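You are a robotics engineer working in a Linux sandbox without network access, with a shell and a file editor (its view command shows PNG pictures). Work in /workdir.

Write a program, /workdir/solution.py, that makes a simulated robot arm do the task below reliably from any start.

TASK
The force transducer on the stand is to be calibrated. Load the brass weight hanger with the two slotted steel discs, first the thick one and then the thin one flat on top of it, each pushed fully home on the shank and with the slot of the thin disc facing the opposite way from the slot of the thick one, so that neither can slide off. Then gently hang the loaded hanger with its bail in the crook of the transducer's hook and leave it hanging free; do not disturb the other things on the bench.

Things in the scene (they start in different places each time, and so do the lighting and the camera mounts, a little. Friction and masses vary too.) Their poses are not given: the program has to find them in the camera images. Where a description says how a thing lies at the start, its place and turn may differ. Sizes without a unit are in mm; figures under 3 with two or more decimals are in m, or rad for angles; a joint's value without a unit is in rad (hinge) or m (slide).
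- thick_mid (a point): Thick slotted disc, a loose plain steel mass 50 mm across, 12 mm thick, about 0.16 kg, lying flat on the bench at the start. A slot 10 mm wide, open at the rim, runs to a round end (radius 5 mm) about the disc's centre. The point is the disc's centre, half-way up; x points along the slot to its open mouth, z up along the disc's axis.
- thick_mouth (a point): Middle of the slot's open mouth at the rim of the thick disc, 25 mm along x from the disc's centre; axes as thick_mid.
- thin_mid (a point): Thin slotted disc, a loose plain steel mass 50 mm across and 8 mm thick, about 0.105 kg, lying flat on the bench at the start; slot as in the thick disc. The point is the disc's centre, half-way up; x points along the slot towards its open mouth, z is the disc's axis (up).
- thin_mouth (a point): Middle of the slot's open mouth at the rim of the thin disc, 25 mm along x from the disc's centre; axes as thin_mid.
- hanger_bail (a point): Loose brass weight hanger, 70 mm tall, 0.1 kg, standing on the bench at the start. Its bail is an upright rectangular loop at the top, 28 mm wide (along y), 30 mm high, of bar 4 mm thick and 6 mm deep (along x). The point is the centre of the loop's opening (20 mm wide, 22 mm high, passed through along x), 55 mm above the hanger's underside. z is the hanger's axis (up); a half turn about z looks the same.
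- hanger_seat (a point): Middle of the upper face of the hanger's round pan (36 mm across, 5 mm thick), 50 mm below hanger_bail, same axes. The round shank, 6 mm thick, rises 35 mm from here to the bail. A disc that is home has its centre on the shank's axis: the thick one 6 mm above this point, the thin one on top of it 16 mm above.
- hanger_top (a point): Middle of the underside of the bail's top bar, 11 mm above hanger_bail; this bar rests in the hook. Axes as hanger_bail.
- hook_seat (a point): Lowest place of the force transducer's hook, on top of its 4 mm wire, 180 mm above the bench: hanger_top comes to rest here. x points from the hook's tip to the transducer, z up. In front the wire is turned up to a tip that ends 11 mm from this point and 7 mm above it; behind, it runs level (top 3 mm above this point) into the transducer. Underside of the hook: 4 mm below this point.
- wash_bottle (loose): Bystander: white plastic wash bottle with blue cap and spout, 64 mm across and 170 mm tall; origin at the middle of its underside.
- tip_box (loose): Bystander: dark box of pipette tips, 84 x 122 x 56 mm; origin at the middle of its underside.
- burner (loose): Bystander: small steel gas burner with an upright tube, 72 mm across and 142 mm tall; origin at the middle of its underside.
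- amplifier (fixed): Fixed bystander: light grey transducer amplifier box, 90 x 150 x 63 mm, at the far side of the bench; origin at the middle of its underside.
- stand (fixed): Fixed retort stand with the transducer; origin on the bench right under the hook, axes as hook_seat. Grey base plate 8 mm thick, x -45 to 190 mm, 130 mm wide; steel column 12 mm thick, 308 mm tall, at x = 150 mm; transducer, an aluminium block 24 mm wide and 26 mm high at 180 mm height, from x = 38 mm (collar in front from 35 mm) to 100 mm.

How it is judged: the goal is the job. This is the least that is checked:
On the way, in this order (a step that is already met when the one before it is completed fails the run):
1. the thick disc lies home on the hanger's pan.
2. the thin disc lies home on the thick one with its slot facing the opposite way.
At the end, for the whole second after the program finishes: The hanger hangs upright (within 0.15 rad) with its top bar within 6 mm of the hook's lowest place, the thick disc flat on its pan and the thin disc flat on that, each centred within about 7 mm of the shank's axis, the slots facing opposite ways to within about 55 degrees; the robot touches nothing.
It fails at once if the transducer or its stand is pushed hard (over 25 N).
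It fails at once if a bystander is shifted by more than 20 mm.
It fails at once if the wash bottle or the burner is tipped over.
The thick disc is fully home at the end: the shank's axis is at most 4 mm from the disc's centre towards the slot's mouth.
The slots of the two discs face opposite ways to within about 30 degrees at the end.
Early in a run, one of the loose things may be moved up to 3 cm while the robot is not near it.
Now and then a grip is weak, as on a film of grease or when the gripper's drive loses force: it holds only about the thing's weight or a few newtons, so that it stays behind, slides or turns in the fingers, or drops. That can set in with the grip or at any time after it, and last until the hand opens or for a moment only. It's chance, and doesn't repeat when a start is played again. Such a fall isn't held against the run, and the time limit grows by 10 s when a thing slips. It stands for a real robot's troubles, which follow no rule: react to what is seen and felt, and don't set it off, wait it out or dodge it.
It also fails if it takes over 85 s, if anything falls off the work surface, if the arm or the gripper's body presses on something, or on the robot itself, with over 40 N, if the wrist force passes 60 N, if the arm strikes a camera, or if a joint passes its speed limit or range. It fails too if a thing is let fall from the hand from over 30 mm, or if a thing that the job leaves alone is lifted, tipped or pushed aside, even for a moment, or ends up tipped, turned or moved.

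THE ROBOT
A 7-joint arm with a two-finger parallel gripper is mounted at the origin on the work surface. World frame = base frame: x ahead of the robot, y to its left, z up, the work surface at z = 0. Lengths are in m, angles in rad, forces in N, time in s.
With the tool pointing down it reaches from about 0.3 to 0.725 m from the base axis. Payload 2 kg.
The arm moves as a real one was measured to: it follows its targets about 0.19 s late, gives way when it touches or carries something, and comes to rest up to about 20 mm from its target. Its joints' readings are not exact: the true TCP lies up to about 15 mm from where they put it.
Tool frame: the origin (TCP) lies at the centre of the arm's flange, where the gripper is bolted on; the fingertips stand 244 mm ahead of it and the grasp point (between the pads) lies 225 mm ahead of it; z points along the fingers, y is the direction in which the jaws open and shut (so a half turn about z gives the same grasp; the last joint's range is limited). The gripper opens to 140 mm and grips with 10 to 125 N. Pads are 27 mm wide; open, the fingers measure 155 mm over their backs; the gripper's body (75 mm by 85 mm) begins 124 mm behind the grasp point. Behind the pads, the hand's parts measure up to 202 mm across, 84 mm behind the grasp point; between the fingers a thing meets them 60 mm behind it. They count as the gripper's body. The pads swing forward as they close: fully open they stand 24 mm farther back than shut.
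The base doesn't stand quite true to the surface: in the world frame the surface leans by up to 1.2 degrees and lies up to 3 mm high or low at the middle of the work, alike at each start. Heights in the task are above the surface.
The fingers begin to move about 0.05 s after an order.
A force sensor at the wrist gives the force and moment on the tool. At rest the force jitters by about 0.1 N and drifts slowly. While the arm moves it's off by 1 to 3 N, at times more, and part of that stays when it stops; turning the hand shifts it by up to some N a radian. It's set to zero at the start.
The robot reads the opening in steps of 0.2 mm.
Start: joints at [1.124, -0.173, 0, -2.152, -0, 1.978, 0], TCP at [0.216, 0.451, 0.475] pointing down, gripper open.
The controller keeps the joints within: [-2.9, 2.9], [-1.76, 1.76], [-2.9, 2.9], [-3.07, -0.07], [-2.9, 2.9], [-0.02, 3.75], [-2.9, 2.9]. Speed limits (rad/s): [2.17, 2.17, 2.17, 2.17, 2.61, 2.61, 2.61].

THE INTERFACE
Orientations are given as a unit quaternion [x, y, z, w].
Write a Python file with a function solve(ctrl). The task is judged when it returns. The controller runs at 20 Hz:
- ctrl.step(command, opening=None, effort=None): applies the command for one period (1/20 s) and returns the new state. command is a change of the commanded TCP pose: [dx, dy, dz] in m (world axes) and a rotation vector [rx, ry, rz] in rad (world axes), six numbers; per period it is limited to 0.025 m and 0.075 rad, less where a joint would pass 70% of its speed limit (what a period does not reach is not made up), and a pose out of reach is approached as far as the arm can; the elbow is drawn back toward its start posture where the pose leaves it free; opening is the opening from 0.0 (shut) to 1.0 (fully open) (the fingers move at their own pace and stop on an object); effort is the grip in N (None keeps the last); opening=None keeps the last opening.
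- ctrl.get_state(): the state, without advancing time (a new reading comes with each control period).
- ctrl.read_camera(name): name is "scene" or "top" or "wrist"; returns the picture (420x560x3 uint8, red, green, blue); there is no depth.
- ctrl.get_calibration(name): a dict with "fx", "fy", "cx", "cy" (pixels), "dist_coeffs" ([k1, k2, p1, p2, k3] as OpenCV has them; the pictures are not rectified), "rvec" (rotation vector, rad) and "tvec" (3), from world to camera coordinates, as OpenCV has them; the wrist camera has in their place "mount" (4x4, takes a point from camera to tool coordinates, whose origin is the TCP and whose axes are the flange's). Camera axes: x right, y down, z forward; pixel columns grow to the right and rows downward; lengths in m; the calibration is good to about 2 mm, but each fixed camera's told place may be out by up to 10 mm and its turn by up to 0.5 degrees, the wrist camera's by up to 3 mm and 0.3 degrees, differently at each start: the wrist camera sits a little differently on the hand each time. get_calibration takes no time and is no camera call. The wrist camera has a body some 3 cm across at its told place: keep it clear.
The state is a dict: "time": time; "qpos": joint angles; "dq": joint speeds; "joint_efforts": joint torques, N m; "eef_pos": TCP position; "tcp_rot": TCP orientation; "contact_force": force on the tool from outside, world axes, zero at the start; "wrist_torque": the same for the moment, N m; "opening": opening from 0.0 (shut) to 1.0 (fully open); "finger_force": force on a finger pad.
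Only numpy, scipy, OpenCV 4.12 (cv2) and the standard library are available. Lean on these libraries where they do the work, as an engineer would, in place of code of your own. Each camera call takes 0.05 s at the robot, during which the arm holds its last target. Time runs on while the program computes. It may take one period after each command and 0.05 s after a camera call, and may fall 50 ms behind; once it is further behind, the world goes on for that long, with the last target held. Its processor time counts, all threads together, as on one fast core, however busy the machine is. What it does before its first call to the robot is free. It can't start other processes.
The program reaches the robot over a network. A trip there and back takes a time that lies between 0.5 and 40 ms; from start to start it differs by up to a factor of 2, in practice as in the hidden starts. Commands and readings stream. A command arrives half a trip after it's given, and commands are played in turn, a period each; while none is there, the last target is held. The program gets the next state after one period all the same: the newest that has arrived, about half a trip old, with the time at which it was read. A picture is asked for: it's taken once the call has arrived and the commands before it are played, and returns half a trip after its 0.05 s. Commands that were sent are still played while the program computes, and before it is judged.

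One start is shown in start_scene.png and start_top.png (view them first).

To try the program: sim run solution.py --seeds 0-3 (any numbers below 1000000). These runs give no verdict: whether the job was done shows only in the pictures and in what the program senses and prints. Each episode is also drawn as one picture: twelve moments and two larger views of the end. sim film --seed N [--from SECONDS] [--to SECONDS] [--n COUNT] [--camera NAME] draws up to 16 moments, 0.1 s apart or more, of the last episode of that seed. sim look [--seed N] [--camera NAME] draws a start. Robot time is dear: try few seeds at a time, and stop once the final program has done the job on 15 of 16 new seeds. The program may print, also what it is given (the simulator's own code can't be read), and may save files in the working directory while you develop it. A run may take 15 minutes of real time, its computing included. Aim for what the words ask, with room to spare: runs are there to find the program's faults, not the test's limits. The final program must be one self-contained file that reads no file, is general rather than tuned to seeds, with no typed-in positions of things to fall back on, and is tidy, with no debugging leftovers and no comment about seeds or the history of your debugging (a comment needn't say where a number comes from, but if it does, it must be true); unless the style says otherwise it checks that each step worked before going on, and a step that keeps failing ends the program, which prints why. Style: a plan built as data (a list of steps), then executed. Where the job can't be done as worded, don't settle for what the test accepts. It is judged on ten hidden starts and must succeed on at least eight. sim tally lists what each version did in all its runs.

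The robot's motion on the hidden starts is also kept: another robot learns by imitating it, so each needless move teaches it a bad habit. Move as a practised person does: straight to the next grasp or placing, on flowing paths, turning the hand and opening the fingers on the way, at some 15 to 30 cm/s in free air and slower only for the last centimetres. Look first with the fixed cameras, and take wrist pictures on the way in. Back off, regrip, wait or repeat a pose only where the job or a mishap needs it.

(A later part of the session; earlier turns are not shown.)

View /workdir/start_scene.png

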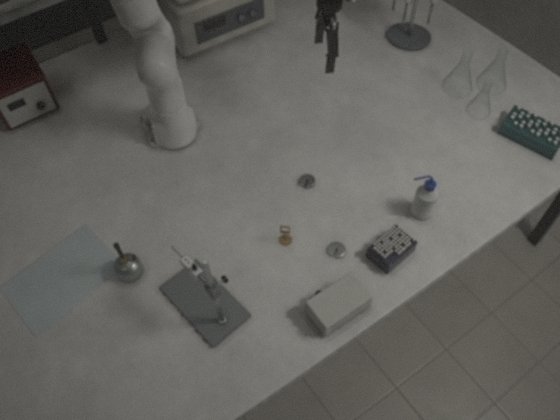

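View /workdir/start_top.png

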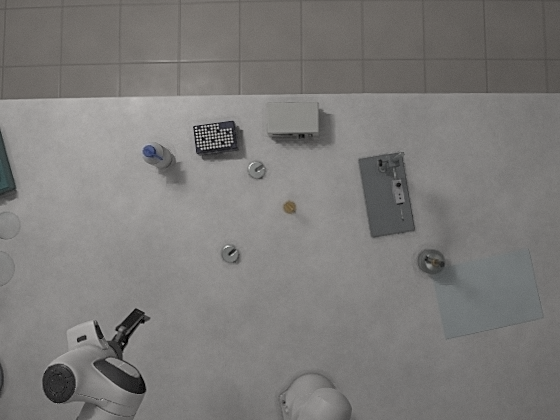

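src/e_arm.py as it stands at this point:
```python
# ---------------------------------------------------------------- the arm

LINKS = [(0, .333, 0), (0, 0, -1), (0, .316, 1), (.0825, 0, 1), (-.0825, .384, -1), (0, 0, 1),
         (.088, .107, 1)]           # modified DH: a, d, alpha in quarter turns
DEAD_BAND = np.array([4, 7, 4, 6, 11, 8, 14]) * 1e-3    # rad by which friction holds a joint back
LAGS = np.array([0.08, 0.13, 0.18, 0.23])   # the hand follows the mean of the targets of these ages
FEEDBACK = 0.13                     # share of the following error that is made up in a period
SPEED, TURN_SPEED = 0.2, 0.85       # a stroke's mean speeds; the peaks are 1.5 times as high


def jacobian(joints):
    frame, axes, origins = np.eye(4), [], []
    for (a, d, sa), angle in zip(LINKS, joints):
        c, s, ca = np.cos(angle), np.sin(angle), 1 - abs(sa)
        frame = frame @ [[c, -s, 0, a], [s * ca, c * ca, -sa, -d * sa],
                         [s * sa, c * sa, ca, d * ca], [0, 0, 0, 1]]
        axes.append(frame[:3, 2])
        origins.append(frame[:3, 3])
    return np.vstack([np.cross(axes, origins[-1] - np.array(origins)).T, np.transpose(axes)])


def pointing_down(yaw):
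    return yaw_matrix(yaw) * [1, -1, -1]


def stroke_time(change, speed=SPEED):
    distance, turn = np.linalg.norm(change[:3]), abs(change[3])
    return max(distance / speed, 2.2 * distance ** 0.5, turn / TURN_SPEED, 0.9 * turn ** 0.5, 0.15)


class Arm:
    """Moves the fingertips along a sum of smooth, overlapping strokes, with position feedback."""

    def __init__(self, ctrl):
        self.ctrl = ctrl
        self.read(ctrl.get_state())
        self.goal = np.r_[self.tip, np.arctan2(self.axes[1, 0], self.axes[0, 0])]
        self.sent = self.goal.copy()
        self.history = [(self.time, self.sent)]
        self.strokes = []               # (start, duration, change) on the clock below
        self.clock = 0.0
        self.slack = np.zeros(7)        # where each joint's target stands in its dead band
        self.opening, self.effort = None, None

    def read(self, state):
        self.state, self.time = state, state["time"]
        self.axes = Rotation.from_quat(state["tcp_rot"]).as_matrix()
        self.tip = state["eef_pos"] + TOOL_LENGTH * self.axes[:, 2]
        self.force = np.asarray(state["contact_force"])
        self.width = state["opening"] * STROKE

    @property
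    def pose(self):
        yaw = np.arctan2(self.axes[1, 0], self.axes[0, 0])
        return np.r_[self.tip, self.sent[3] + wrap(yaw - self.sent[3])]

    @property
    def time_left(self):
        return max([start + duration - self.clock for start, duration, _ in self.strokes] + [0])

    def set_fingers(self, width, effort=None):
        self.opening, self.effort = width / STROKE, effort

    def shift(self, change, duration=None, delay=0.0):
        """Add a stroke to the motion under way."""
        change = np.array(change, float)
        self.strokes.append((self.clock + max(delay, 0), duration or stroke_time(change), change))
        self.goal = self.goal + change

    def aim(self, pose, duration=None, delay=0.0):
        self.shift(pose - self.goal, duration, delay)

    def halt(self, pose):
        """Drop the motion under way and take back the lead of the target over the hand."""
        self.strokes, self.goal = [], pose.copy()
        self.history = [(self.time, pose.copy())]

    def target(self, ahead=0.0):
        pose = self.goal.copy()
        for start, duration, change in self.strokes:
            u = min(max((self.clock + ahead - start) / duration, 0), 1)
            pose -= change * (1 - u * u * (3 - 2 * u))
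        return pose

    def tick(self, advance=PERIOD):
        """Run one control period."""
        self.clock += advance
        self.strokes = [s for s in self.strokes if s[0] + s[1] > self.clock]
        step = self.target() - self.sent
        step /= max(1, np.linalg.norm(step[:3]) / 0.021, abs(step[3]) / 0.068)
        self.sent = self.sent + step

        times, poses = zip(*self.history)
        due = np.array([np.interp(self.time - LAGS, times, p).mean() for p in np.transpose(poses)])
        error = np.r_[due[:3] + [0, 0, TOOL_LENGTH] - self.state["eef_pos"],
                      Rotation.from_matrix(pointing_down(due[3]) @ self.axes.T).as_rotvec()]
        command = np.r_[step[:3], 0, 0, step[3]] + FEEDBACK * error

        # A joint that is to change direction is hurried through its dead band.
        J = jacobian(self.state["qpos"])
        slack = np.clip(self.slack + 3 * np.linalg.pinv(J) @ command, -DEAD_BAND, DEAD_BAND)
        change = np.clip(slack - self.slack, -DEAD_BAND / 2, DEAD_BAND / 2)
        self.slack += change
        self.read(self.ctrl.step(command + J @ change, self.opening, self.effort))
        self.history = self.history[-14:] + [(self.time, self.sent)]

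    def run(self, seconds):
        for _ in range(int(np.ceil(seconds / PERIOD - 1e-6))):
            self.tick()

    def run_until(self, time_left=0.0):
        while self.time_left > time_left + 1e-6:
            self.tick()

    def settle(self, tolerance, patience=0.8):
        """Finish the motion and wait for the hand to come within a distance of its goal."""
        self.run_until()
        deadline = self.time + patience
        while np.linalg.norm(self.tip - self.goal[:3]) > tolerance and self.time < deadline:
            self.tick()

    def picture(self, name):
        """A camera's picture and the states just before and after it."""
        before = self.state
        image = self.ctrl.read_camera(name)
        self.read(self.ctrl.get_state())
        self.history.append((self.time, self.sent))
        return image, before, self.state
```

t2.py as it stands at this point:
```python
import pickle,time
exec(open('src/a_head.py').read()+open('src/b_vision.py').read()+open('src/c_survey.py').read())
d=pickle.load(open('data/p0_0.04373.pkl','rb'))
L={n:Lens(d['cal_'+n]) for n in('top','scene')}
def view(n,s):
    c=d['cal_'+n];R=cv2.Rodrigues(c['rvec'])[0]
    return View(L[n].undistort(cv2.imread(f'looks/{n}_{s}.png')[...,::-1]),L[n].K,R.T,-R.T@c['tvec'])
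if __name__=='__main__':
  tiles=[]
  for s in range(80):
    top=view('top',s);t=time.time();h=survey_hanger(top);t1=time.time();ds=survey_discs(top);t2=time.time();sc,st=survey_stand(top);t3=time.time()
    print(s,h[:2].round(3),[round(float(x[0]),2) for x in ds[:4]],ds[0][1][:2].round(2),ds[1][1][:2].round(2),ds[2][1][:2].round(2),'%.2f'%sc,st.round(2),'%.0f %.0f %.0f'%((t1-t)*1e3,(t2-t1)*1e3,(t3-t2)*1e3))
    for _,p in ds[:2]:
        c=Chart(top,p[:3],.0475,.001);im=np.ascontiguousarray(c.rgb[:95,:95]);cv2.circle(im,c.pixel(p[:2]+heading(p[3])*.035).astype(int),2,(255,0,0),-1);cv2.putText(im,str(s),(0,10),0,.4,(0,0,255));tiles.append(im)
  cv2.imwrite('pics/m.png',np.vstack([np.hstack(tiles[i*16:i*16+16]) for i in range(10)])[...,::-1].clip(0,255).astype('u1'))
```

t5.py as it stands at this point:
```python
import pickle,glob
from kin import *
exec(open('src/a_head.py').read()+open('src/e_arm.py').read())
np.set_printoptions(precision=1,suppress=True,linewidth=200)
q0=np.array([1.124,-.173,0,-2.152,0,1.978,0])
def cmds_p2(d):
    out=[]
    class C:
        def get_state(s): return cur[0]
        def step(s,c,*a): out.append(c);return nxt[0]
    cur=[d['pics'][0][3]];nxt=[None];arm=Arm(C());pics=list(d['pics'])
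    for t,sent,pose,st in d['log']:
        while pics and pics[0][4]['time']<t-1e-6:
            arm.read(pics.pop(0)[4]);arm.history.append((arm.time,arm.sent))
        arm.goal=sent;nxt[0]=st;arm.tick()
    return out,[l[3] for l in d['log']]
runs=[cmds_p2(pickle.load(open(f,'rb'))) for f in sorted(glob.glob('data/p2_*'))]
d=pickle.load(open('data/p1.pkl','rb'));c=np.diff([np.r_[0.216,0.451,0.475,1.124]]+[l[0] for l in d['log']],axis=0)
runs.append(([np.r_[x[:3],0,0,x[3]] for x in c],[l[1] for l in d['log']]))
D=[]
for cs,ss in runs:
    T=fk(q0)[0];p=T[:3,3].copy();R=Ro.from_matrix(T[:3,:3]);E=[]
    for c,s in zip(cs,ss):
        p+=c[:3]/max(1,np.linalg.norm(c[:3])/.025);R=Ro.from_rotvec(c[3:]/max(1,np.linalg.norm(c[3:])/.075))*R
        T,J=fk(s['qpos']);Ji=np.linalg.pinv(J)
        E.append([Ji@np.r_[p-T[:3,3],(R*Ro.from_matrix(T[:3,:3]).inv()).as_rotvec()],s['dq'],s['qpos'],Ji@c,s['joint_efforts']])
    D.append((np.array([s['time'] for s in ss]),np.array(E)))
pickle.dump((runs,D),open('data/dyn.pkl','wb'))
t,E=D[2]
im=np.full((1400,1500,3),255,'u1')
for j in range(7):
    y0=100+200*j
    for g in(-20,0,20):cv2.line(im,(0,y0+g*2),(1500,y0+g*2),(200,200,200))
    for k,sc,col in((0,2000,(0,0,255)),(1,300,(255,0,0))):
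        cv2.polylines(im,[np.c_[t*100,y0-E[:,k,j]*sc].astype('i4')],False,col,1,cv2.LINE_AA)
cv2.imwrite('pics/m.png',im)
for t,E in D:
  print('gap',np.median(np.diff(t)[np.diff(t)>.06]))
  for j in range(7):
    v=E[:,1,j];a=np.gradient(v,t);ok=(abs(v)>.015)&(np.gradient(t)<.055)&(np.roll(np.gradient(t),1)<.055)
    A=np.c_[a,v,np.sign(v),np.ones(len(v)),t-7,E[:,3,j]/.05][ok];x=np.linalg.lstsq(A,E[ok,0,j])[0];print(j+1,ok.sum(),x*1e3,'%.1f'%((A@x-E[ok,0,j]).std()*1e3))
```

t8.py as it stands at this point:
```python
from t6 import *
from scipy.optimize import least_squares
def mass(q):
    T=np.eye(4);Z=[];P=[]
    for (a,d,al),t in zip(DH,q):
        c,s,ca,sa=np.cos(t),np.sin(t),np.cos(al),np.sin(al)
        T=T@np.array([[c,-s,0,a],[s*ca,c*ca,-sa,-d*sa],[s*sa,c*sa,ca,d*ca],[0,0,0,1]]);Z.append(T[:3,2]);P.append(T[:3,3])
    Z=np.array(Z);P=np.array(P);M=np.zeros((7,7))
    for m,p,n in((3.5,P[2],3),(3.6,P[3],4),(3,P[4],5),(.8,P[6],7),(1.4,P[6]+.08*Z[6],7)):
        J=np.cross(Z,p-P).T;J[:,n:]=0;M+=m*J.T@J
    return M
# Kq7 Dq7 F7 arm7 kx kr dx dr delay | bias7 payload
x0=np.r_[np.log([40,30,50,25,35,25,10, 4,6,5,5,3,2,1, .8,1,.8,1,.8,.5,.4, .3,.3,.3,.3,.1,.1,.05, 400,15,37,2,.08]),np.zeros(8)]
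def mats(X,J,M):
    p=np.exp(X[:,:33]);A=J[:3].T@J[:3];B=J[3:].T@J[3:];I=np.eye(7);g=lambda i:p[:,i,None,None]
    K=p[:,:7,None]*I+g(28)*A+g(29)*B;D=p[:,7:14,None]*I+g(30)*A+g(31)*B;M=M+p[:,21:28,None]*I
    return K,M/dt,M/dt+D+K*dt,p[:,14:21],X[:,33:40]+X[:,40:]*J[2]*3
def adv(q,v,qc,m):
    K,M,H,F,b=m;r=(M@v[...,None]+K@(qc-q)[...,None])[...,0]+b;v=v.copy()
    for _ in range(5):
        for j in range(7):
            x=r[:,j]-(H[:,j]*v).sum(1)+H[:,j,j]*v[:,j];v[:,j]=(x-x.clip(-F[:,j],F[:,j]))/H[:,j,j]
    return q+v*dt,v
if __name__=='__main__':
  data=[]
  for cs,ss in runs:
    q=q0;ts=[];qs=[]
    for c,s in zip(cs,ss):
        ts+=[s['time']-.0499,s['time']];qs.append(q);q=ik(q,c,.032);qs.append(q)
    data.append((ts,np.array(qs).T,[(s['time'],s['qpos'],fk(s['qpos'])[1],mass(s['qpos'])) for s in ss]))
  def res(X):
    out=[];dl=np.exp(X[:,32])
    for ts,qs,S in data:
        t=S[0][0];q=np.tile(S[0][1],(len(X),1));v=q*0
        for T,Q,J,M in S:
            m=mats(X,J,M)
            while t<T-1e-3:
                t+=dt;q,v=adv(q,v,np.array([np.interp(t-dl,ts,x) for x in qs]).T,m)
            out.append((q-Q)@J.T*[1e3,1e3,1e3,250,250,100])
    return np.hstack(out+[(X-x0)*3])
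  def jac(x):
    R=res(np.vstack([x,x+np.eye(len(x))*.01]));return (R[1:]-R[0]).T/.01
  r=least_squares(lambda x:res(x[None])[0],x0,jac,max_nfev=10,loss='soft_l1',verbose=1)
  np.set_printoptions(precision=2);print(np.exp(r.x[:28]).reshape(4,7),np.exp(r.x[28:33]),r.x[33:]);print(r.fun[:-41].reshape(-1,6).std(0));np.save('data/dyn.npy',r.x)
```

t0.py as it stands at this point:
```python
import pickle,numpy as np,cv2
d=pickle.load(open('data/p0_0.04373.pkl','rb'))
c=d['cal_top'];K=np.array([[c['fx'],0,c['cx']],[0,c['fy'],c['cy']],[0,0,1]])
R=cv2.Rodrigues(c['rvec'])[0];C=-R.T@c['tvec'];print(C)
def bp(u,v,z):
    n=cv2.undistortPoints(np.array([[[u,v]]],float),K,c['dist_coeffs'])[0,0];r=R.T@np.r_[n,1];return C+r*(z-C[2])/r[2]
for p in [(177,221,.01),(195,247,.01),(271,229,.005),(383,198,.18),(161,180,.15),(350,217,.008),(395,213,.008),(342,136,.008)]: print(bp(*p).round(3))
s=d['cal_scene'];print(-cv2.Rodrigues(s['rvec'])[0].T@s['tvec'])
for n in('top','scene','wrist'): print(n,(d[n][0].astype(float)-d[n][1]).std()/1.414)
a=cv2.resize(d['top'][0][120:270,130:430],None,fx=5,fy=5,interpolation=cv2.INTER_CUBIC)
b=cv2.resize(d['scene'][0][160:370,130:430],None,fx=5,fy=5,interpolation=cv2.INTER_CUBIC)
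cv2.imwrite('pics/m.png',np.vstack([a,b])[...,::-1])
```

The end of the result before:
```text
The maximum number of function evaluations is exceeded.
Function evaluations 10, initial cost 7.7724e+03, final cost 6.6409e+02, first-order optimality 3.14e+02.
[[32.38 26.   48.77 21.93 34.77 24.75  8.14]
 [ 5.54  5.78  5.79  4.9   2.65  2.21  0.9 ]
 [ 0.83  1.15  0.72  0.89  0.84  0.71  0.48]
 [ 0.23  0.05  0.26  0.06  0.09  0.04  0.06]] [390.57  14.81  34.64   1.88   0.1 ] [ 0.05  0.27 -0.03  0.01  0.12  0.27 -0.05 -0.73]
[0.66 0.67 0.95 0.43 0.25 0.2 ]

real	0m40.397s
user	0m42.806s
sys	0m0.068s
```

```bash
cd /workdir; python3 - <<'E'
p='/workdir/src/e_arm.py';s=open(p).read()
a=s.index("DEAD_BAND =");b=s.index("SPEED, TURN")
s=s[:a]+'''# The arm is pulled to its target by springs at the joints and at the flange, against dry friction.
JOINT_SPRINGS = np.diag([32, 26, 49, 22, 35, 25, 8])
FLANGE_SPRINGS = np.diag([390, 390, 390, 15, 15, 15])
FRICTION = np.array([0.83, 1.15, 0.72, 0.89, 0.84, 0.71, 0.48])
ELBOW_RETURN = 0.032                # share of joint 3's angle that is drawn back in a period
LAGS = np.array([0.13, 0.19, 0.25, 0.31])   # the hand follows the mean of the targets of these ages
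G = dict(p=.6, i=.03, f=.9, e=.15, eps=.002, f13=1)
'''+s[b:]
s=s.replace('''        self.slack = np.zeros(7)        # where each joint's target stands in its dead band
''','''        self.drive = np.zeros(7)        # -1 to 1: which way each joint is pushed against friction
        self.integral, self.lead = np.zeros(6), np.zeros(6)
''')
a=s.index("        command = np.r_");b=s.index("        self.history = self.history[-14")
s=s[:a]+'''        command = np.r_[step[:3], 0, 0, step[3]]

        # The target leads the wanted pose by what the springs need to overcome friction.
        J = jacobian(self.state["qpos"])
        inverse = np.linalg.pinv(J)
        elbow = ELBOW_RETURN * self.state["qpos"][2] * (inverse @ J - np.eye(7))[2]
        wanted = inverse @ (command + G['e'] * error) + elbow
        self.drive = np.clip(self.drive + np.clip(wanted / G['eps'], -0.7, 0.7), -1, 1)
        springs = JOINT_SPRINGS + J.T @ FLANGE_SPRINGS @ J
        self.integral += G['i'] * np.clip(error, -G['c'], G['c'])
        lead = J @ np.linalg.solve(springs, G['f'] * FRICTION * self.drive) + G['p'] * error + self.integral
        self.read(self.ctrl.step(command + lead - self.lead, self.opening, self.effort))
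        self.lead = lead
'''+s[b:]
open(p,'w').write(s)
E
cat > t9.py <<'E'
import os;os.environ['OMP_NUM_THREADS']=os.environ['OPENBLAS_NUM_THREADS']='1'
from t8 import *
exec(open('src/a_head.py').read()+open('src/e_arm.py').read())
X0=np.load('data/dyn.npy')
class Fake:
    def __init__(s,seed):
        r=np.random.default_rng(seed);s.X=X0[None].copy();s.X[0,14:21]+=r.normal(0,.07,7);s.q=q0[None].copy();s.v=s.q*0;s.qc=q0;s.buf=[q0]*(11+seed%3);s.t=0
    def get_state(s):
        T=fk(s.q[0])[0];return dict(time=s.t,qpos=s.q[0],dq=s.v[0],eef_pos=T[:3,3],tcp_rot=Ro.from_matrix(T[:3,:3]).as_quat(),contact_force=np.zeros(3),opening=1)
    def run(s,l):
        m=mats(s.X,fk(s.q[0])[1],mass(s.q[0]))
        for x in l: s.buf.append(x);s.q,s.v=adv(s.q,s.v,s.buf.pop(0),m);s.t+=dt
    def step(s,c,*a):
        n=ik(s.qc,c,.032);s.run(np.linspace(s.qc,n,7)[1:]);s.qc=n;s.cs.append(c);return s.get_state()
    def read_camera(s,n): s.run([s.qc]*10)
def trial(x,seed,show=False):
    global LAGS
    G.update(p=x[0],i=x[1],f=x[2],e=x[3],eps=x[4],c=x[7]);LAGS=x[5]+x[6]*np.array([-1.5,-.5,.5,1.5])
    f=Fake(seed);f.cs=[];a=Arm(f);r=np.random.default_rng(seed);E=[]
    for k in range(3):
        p=np.r_[r.uniform(.38,.68),r.uniform(-.1,.35),.08,r.uniform(-1,1)];f.X[0,40]=X0[40]-k*.3
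        a.aim(p);a.shift([0,0,-.06,0],.7,a.time_left-.4);a.run_until(.7);a.picture('');a.run_until(.1);a.picture('');a.run_until()
        h=r.uniform(0,6.3);u=heading(h);n=heading(h+np.pi/2);a.shift([*(n*r.normal()*.002),0,0],.25);a.run(.2);a.shift([*u*.045,0,0],.9);a.run(.4);e=[]
        for i in range(12): a.tick();e.append((a.tip-a.goal[:3])[:2]@n);E.append((a.tip-a.goal[:3])[2]*.4)
        a.shift([0,0,-.012,0],.7);a.run(.25)
        for i in range(12): a.tick();e.append(np.linalg.norm((a.tip-a.goal[:3])[:2]))
        E+=e
        if show: print((np.array(e)*1e3).round(1))
    j=np.diff(f.cs,axis=0)[:,:3].std()*1e3
    if show: print(j)
    return np.sqrt(np.mean(np.square(E)))*1e3+.5*j
def cost(a): return np.mean([trial(np.exp(a[0]),s) for s in a[1]])
if __name__=='__main__':
    from multiprocessing import Pool
    mu=np.log([.6,.03,.9,.15,.002,.22,.06,.005]);sd=np.array([.5,.7,.15,.7,.6,.15,.4,.6]);r=np.random.default_rng(0);np.set_printoptions(precision=4)
    with Pool(4) as P:
        for it in range(10):
            Xs=mu+sd*r.normal(size=(40,8));C=np.array(P.map(cost,[(x,range(it*3,it*3+3)) for x in Xs]));El=Xs[np.argsort(C)[:9]];sd=.3*sd+.7*np.sqrt(((El-mu)**2).mean(0));mu=El.mean(0);print(np.median(C),C.min(),np.exp(mu))
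    for s in range(100,103): trial(np.exp(mu),s,True)
E
time python3 t9.py
python3 -c "
import pickle,glob,cv2,numpy as np
rows=[]
for f in sorted(glob.glob('data/p2_*')):
    P=[p for p in pickle.load(open(f,'rb'))['pics'] if p[0]=='wrist'];ix=[i for i,p in enumerate(P) if '!' in p[1]]
    ims=[P[i][2] for i in (0,ix[0]-1,ix[1],ix[3],ix[4],ix[5]-3,ix[5]-1,ix[5])];rows+=[np.hstack(ims[:4]),np.hstack(ims[4:])]
cv2.imwrite('pics/m.png',cv2.resize(np.vstack(rows)[...,::-1],None,fx=.8,fy=.8,interpolation=cv2.INTER_AREA))"
```

View /workdir/pics/m.png

```text
1.8868569976615936 1.3751473915432368 [0.5367 0.046  0.895  0.1522 0.0018 0.228  0.0641 0.0082]
1.7237741378186886 1.3977252776700133 [0.4978 0.0573 0.8676 0.1607 0.0025 0.2328 0.0586 0.0075]
1.7493263712908411 1.570744090187232 [0.4343 0.0762 0.8637 0.1566 0.0028 0.2326 0.0481 0.0075]
1.6937829849427009 1.460213750207135 [0.462  0.0915 0.8896 0.1902 0.0026 0.2305 0.0468 0.0082]
1.5526207372926417 1.3879030625383406 [0.5018 0.0834 0.855  0.1548 0.0022 0.2321 0.0508 0.009 ]
1.5222403562814342 1.3938881600295743 [0.5003 0.0651 0.8874 0.1668 0.0027 0.229  0.052  0.0091]
1.4012189077014026 1.2811721563351446 [0.5528 0.0575 0.8703 0.2415 0.0025 0.2322 0.0528 0.0105]
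1.8304043834546766 1.6862601415459675 [0.6306 0.0722 0.8508 0.2161 0.0024 0.2316 0.0544 0.0087]
1.4720522301346324 1.3662610768185 [0.5844 0.0789 0.8558 0.2087 0.0025 0.2364 0.0545 0.0081]
1.3941720344646613 1.300738266647354 [0.5868 0.0717 0.8529 0.1972 0.003  0.2396 0.0586 0.0094]
[2.  2.  1.8 1.7 1.6 1.5 1.4 1.3 1.3 1.2 1.1 1.  1.5 1.4 1.3 1.1 0.8 0.4 0.3 0.4 0.5 0.4 0.3 0.2]
[ 0.3  0.6  0.9  1.3  1.6  1.9  2.   1.9  1.6  1.1  0.5 -0.2  2.1  1.9  1.7  1.4  1.1  1.   0.9  0.9  0.9  0.9  1.   1.1]
[-0.1 -0.3 -0.4 -0.2 -0.   0.2  0.5  0.5  0.4  0.1 -0.3 -0.8  3.   2.9  2.6  2.3  2.   1.7  1.5  1.4  1.4  1.4  1.5  1.6]
0.6417818335116301
[-0.1  0.2  0.6  1.2  1.7  2.   2.1  2.   1.6  1.1  0.4 -0.3  2.7  2.5  2.3  2.1  1.9  1.8  1.7  1.6  1.4  1.1  0.9  0.8]
[-1.1 -1.3 -1.2 -1.  -0.8 -0.7 -0.6 -0.6 -0.7 -0.7 -0.7 -0.6  2.2  2.2  2.2  2.2  2.   1.5  0.8  0.1  0.9  1.3  1.4  1.3]
[0.5 0.4 0.4 0.5 0.5 0.6 0.6 0.5 0.5 0.4 0.3 0.2 1.5 1.6 1.6 1.5 1.2 0.7 0.1 0.4 0.7 0.8 0.8 0.7]
0.7229930356996153
[-1.4 -1.1 -0.7 -0.3  0.1  0.4  0.6  0.7  0.6  0.5  0.2  0.   0.3  0.5  0.9  1.3  1.4  1.4  1.1  0.8  0.5  0.4  0.4  0.4]
[ 0.1  0.6  0.9  0.9  0.7  0.3 -0.2 -0.6 -1.  -1.1 -1.1 -0.8  1.4  1.3  1.2  0.9  0.7  0.7  0.8  0.7  0.6  0.5  0.5  0.6]
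[-1.7 -1.8 -1.8 -1.7 -1.6 -1.5 -1.4 -1.3 -1.3 -1.3 -1.3 -1.4  1.2  1.1  1.   1.   0.8  0.7  0.6  0.5  0.4  0.4  0.5  0.7]
0.7298948377857074

real	3m40.462s
user	12m12.830s
sys	0m0.151s
```

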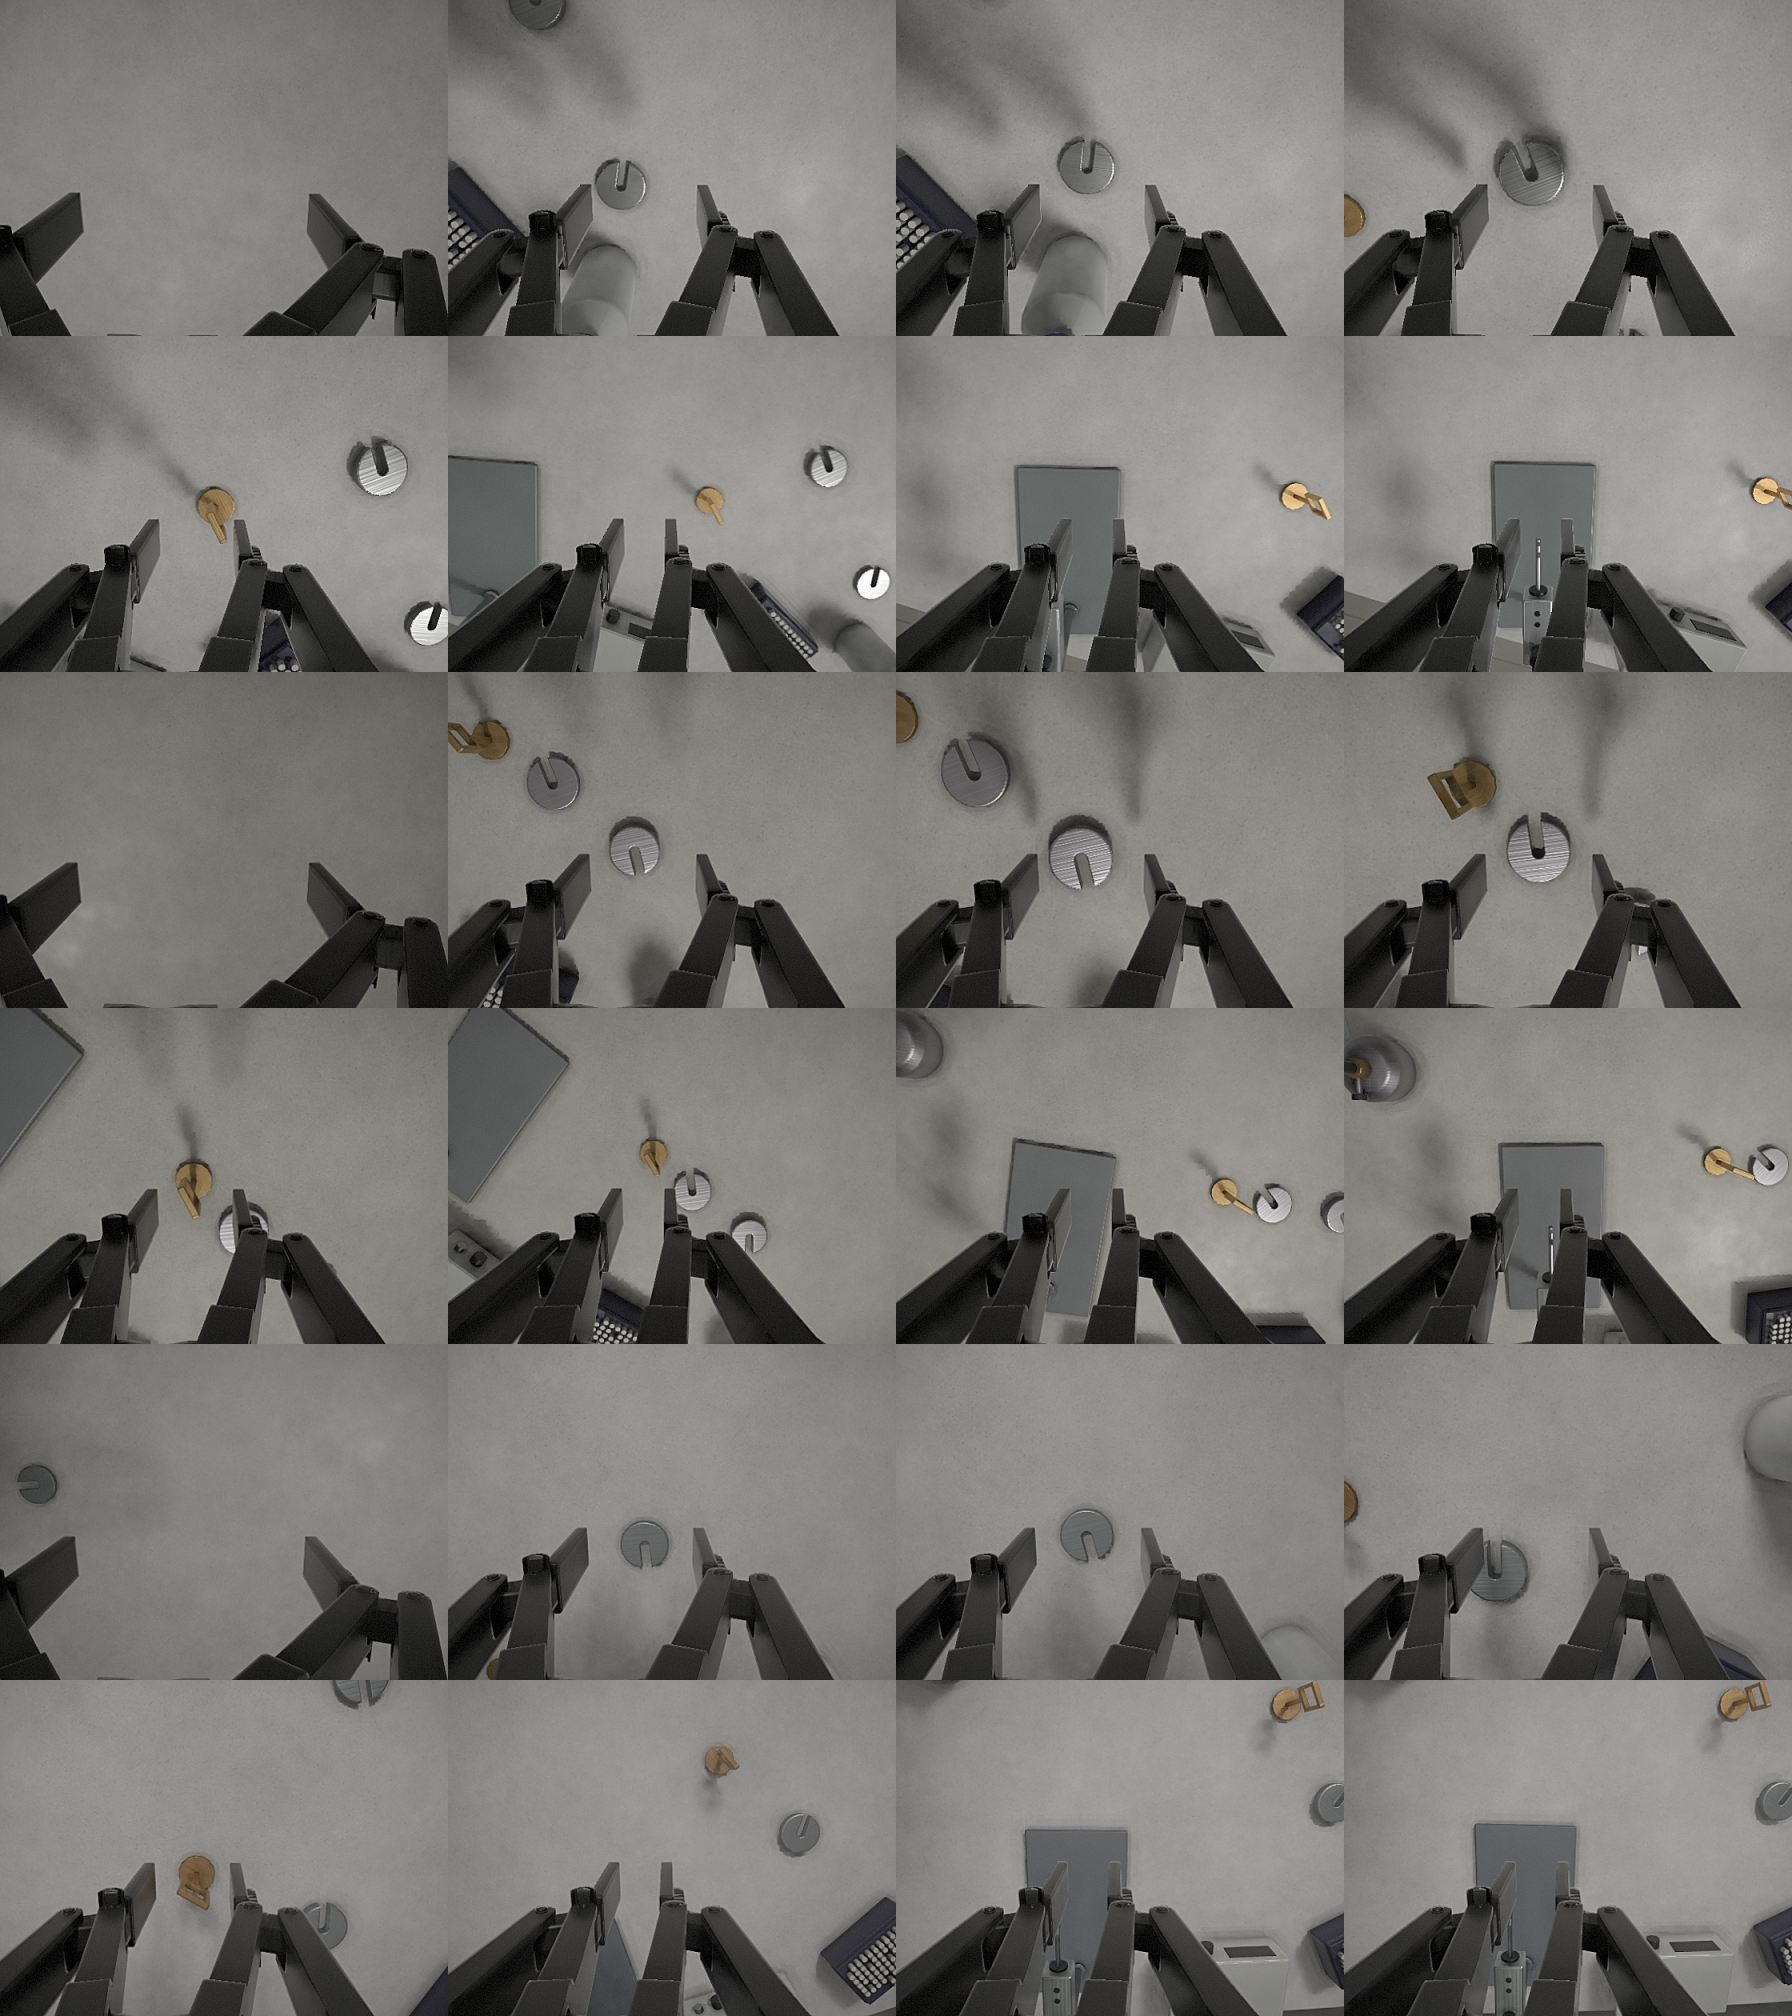

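```bash
cd /workdir; python3 - <<'E'
p='/workdir/src/e_arm.py';s=open(p).read()
s=s.replace("FRICTION = np","JOINT_DAMPERS = np.diag([5.5, 5.8, 5.8, 4.9, 2.6, 2.2, 0.9])\nFLANGE_DAMPERS = np.diag([35, 35, 35, 1.9, 1.9, 1.9])\nFRICTION = np")
a=s.index("        # The target leads");b=s.index("        self.read(self.ctrl.step")
s=s[:a]+'''        error[3:] *= G['r']
        error[:3] = due[:3] - self.tip - np.cross(error[3:], TOOL_LENGTH * self.axes[:, 2])
        error[3:] += G['t'] * np.cross(self.axes[:, 2], due[:3] - self.tip) * 0

        # The target leads the wanted pose by what the springs need to overcome friction.
        J = jacobian(self.state["qpos"])
        inverse = np.linalg.pinv(J)
        motion = inverse @ command + ELBOW_RETURN * self.state["qpos"][2] * (inverse @ J - np.eye(7))[2]
        wanted = motion + G['e'] * inverse @ error
        self.drive = np.clip(self.drive * G['k'] + np.clip(wanted / G['eps'], -0.7, 0.7), -1, 1)
        springs = JOINT_SPRINGS + J.T @ FLANGE_SPRINGS @ J
        dampers = JOINT_DAMPERS + J.T @ FLANGE_DAMPERS @ J
        torques = G['f'] * FRICTION * self.drive + (dampers - G['d'] * springs) @ motion / PERIOD
        self.integral += G['i'] * np.clip(error, -G['c'], G['c'])
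        lead = J @ np.linalg.solve(springs, torques) + G['p'] * error + self.integral
'''+s[b:]
open(p,'w').write(s)
p='/workdir/t9.py';s=open(p).read()
s=s.replace("c=x[7])","c=.008,r=x[7],d=x[8],t=0,k=1-x[9])").replace("[.6,.03,.9,.15,.002,.22,.06,.005]","[.7,.07,.9,.2,.002,.23,.055,.4,.12,.03]").replace("[.5,.7,.15,.7,.6,.15,.4,.6]","[.4,.5,.12,.6,.6,.08,.3,.7,.15,1]").replace("range(10):","range(14):")
s=s.replace("a.shift([0,0,-.012,0],.7);a.run(.25)","a.shift([0,0,-.012,0],.7);a.run(.35)")
open(p,'w').write(s)
E
time python3 t9.py
```

```text
Traceback (most recent call last):
  File "/workdir/t9.py", line 38, in <module>
    Xs=mu+sd*r.normal(size=(40,8));C=np.array(P.map(cost,[(x,range(it*3,it*3+3)) for x in Xs]));El=Xs[np.argsort(C)[:9]];sd=.3*sd+.7*np.sqrt(((El-mu)**2).mean(0));mu=El.mean(0);print(np.median(C),C.min(),np.exp(mu))
          ~~^~~~~~~~~~~~~~~~~~~~~~
ValueError: operands could not be broadcast together with shapes (10,) (40,8) 

real	0m0.508s
user	0m0.353s
sys	0m0.097s
```

```bash
cd /workdir; sed -i 's/(40,8)/(40,10)/' t9.py; time python3 t9.py
python3 -c "
import pickle,glob,cv2,numpy as np
rows=[]
for f in sorted(glob.glob('data/p2_*')):
    P=[p for p in pickle.load(open(f,'rb'))['pics'] if p[0]=='wrist']
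    z=lambda im,u,v,w,h:cv2.resize(im[v:v+h,u:u+w],None,fx=3,fy=3,interpolation=cv2.INTER_CUBIC)
    rows.append(np.hstack([np.vstack([z(P[0][2],30,220,100,100),z(P[0][2],360,220,100,100)]),z(P[3][2],130,220,230,200),z(P[-1][2],170,220,150,200)]))
cv2.imwrite('pics/m.png',(np.vstack(rows)[...,::-1]*1.4).clip(0,255))"
```

View /workdir/pics/m.png

```text
1.573531067548502 1.302003532561857 [0.6434 0.0656 0.8989 0.1582 0.0023 0.2325 0.0555 0.4704 0.1142 0.041 ]
1.46112068562217 1.1948855907369649 [0.5783 0.071  0.9015 0.1276 0.0029 0.2256 0.0578 0.4779 0.1191 0.0648]
1.3694348768919613 1.1595278525841834 [0.4896 0.0735 0.8618 0.1499 0.003  0.2298 0.0539 0.4806 0.1272 0.0545]
1.322900122287393 1.1357264365979454 [0.4728 0.0752 0.9052 0.1557 0.0027 0.229  0.053  0.4759 0.1292 0.0334]
1.4117018683928078 1.2194659895699234 [0.4306 0.0595 0.9053 0.1594 0.0025 0.2243 0.0517 0.4665 0.1306 0.0315]
1.1869319506097875 1.071176053841303 [0.397  0.0554 0.9207 0.1917 0.0023 0.23   0.0491 0.4464 0.1283 0.0261]
1.2706802712288288 1.1813703279499401 [0.4082 0.0531 0.9102 0.1501 0.0022 0.2338 0.0469 0.4335 0.1282 0.0301]
1.344744147670259 1.206695942192102 [0.4006 0.0635 0.9302 0.1476 0.0022 0.2299 0.0475 0.4897 0.1325 0.0279]
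1.0900295996963703 0.9681239928806887 [0.4003 0.0634 0.9309 0.2065 0.0025 0.2268 0.0441 0.49   0.1315 0.0329]
1.1766519311958499 1.079892370199202 [0.3929 0.062  0.9438 0.2451 0.0022 0.2289 0.047  0.4507 0.1298 0.043 ]
1.1833574655278665 1.1005382892267266 [0.3933 0.0665 0.9475 0.1969 0.002  0.2319 0.0494 0.4495 0.1293 0.0488]
1.050435948065605 0.9900579331910709 [0.3947 0.0583 0.9543 0.1872 0.0021 0.2353 0.0467 0.4375 0.1285 0.0446]
0.9893893614883125 0.9271517960283241 [0.3924 0.0583 0.9665 0.1661 0.0022 0.2325 0.0404 0.4569 0.1292 0.0478]
1.1442610186134865 1.0882300772170876 [0.4147 0.0556 0.9483 0.1764 0.0022 0.2309 0.0405 0.4575 0.1322 0.0508]
[ 0.4  0.3  0.1  0.  -0.  -0.1 -0.   0.   0.1  0.2  0.2  0.2  0.5  0.6  0.9  1.1  1.3  1.3  1.3  1.2  1.2  1.1  1.1  1.1]
[-1.1 -1.  -0.8 -0.5 -0.2 -0.   0.1  0.1 -0.  -0.1 -0.1 -0.2  1.   0.9  0.7  0.6  0.5  0.5  0.5  0.5  0.5  0.5  0.5  0.5]
[-0.8 -1.3 -1.5 -1.5 -1.3 -0.9 -0.4  0.1  0.5  0.8  0.9  0.9  0.8  0.8  0.8  0.7  0.6  0.5  0.4  0.3  0.2  0.2  0.3  0.4]
0.7552491909724027
[-1.6 -1.7 -1.4 -1.  -0.4  0.2  0.7  1.   1.2  1.2  1.1  0.8  0.9  0.8  0.7  0.6  0.5  0.4  0.5  0.5  0.5  0.5  0.7  0.7]
[4.3 4.6 4.7 4.4 3.9 3.3 2.5 1.9 1.3 1.  0.7 0.6 1.2 1.2 1.1 1.  1.  1.  1.  0.9 0.8 0.7 0.6 0.5]
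[0.8 0.6 0.4 0.4 0.4 0.4 0.4 0.4 0.4 0.4 0.3 0.2 0.7 0.5 0.3 0.3 0.3 0.4 0.5 0.5 0.6 0.6 0.6 0.5]
0.7776867816191206
[-1.1 -0.8 -0.5 -0.3 -0.3 -0.5 -0.7 -0.9 -1.2 -1.3 -1.4 -1.2  0.5  0.5  0.5  0.4  0.3  0.1  0.1  0.2  0.3  0.3  0.3  0.3]
[ 2.3  2.7  2.8  2.8  2.5  2.   1.4  0.8  0.3 -0.1 -0.3 -0.4  0.7  0.9  1.1  1.2  1.2  1.2  1.2  1.1  0.9  0.8  0.8  0.7]
[-1.5 -1.6 -1.5 -1.4 -1.2 -1.1 -1.  -1.  -0.9 -0.9 -1.  -1.   0.6  0.5  0.5  0.4  0.4  0.5  0.6  0.7  0.8  0.9  1.   1. ]
0.7770349784904096

real	5m32.760s
user	18m26.202s
sys	0m0.169s
[ WARN:0@0.166] global loadsave.cpp:1063 imwrite_ Unsupported depth image for selected encoder is fallbacked to CV_8U.
```

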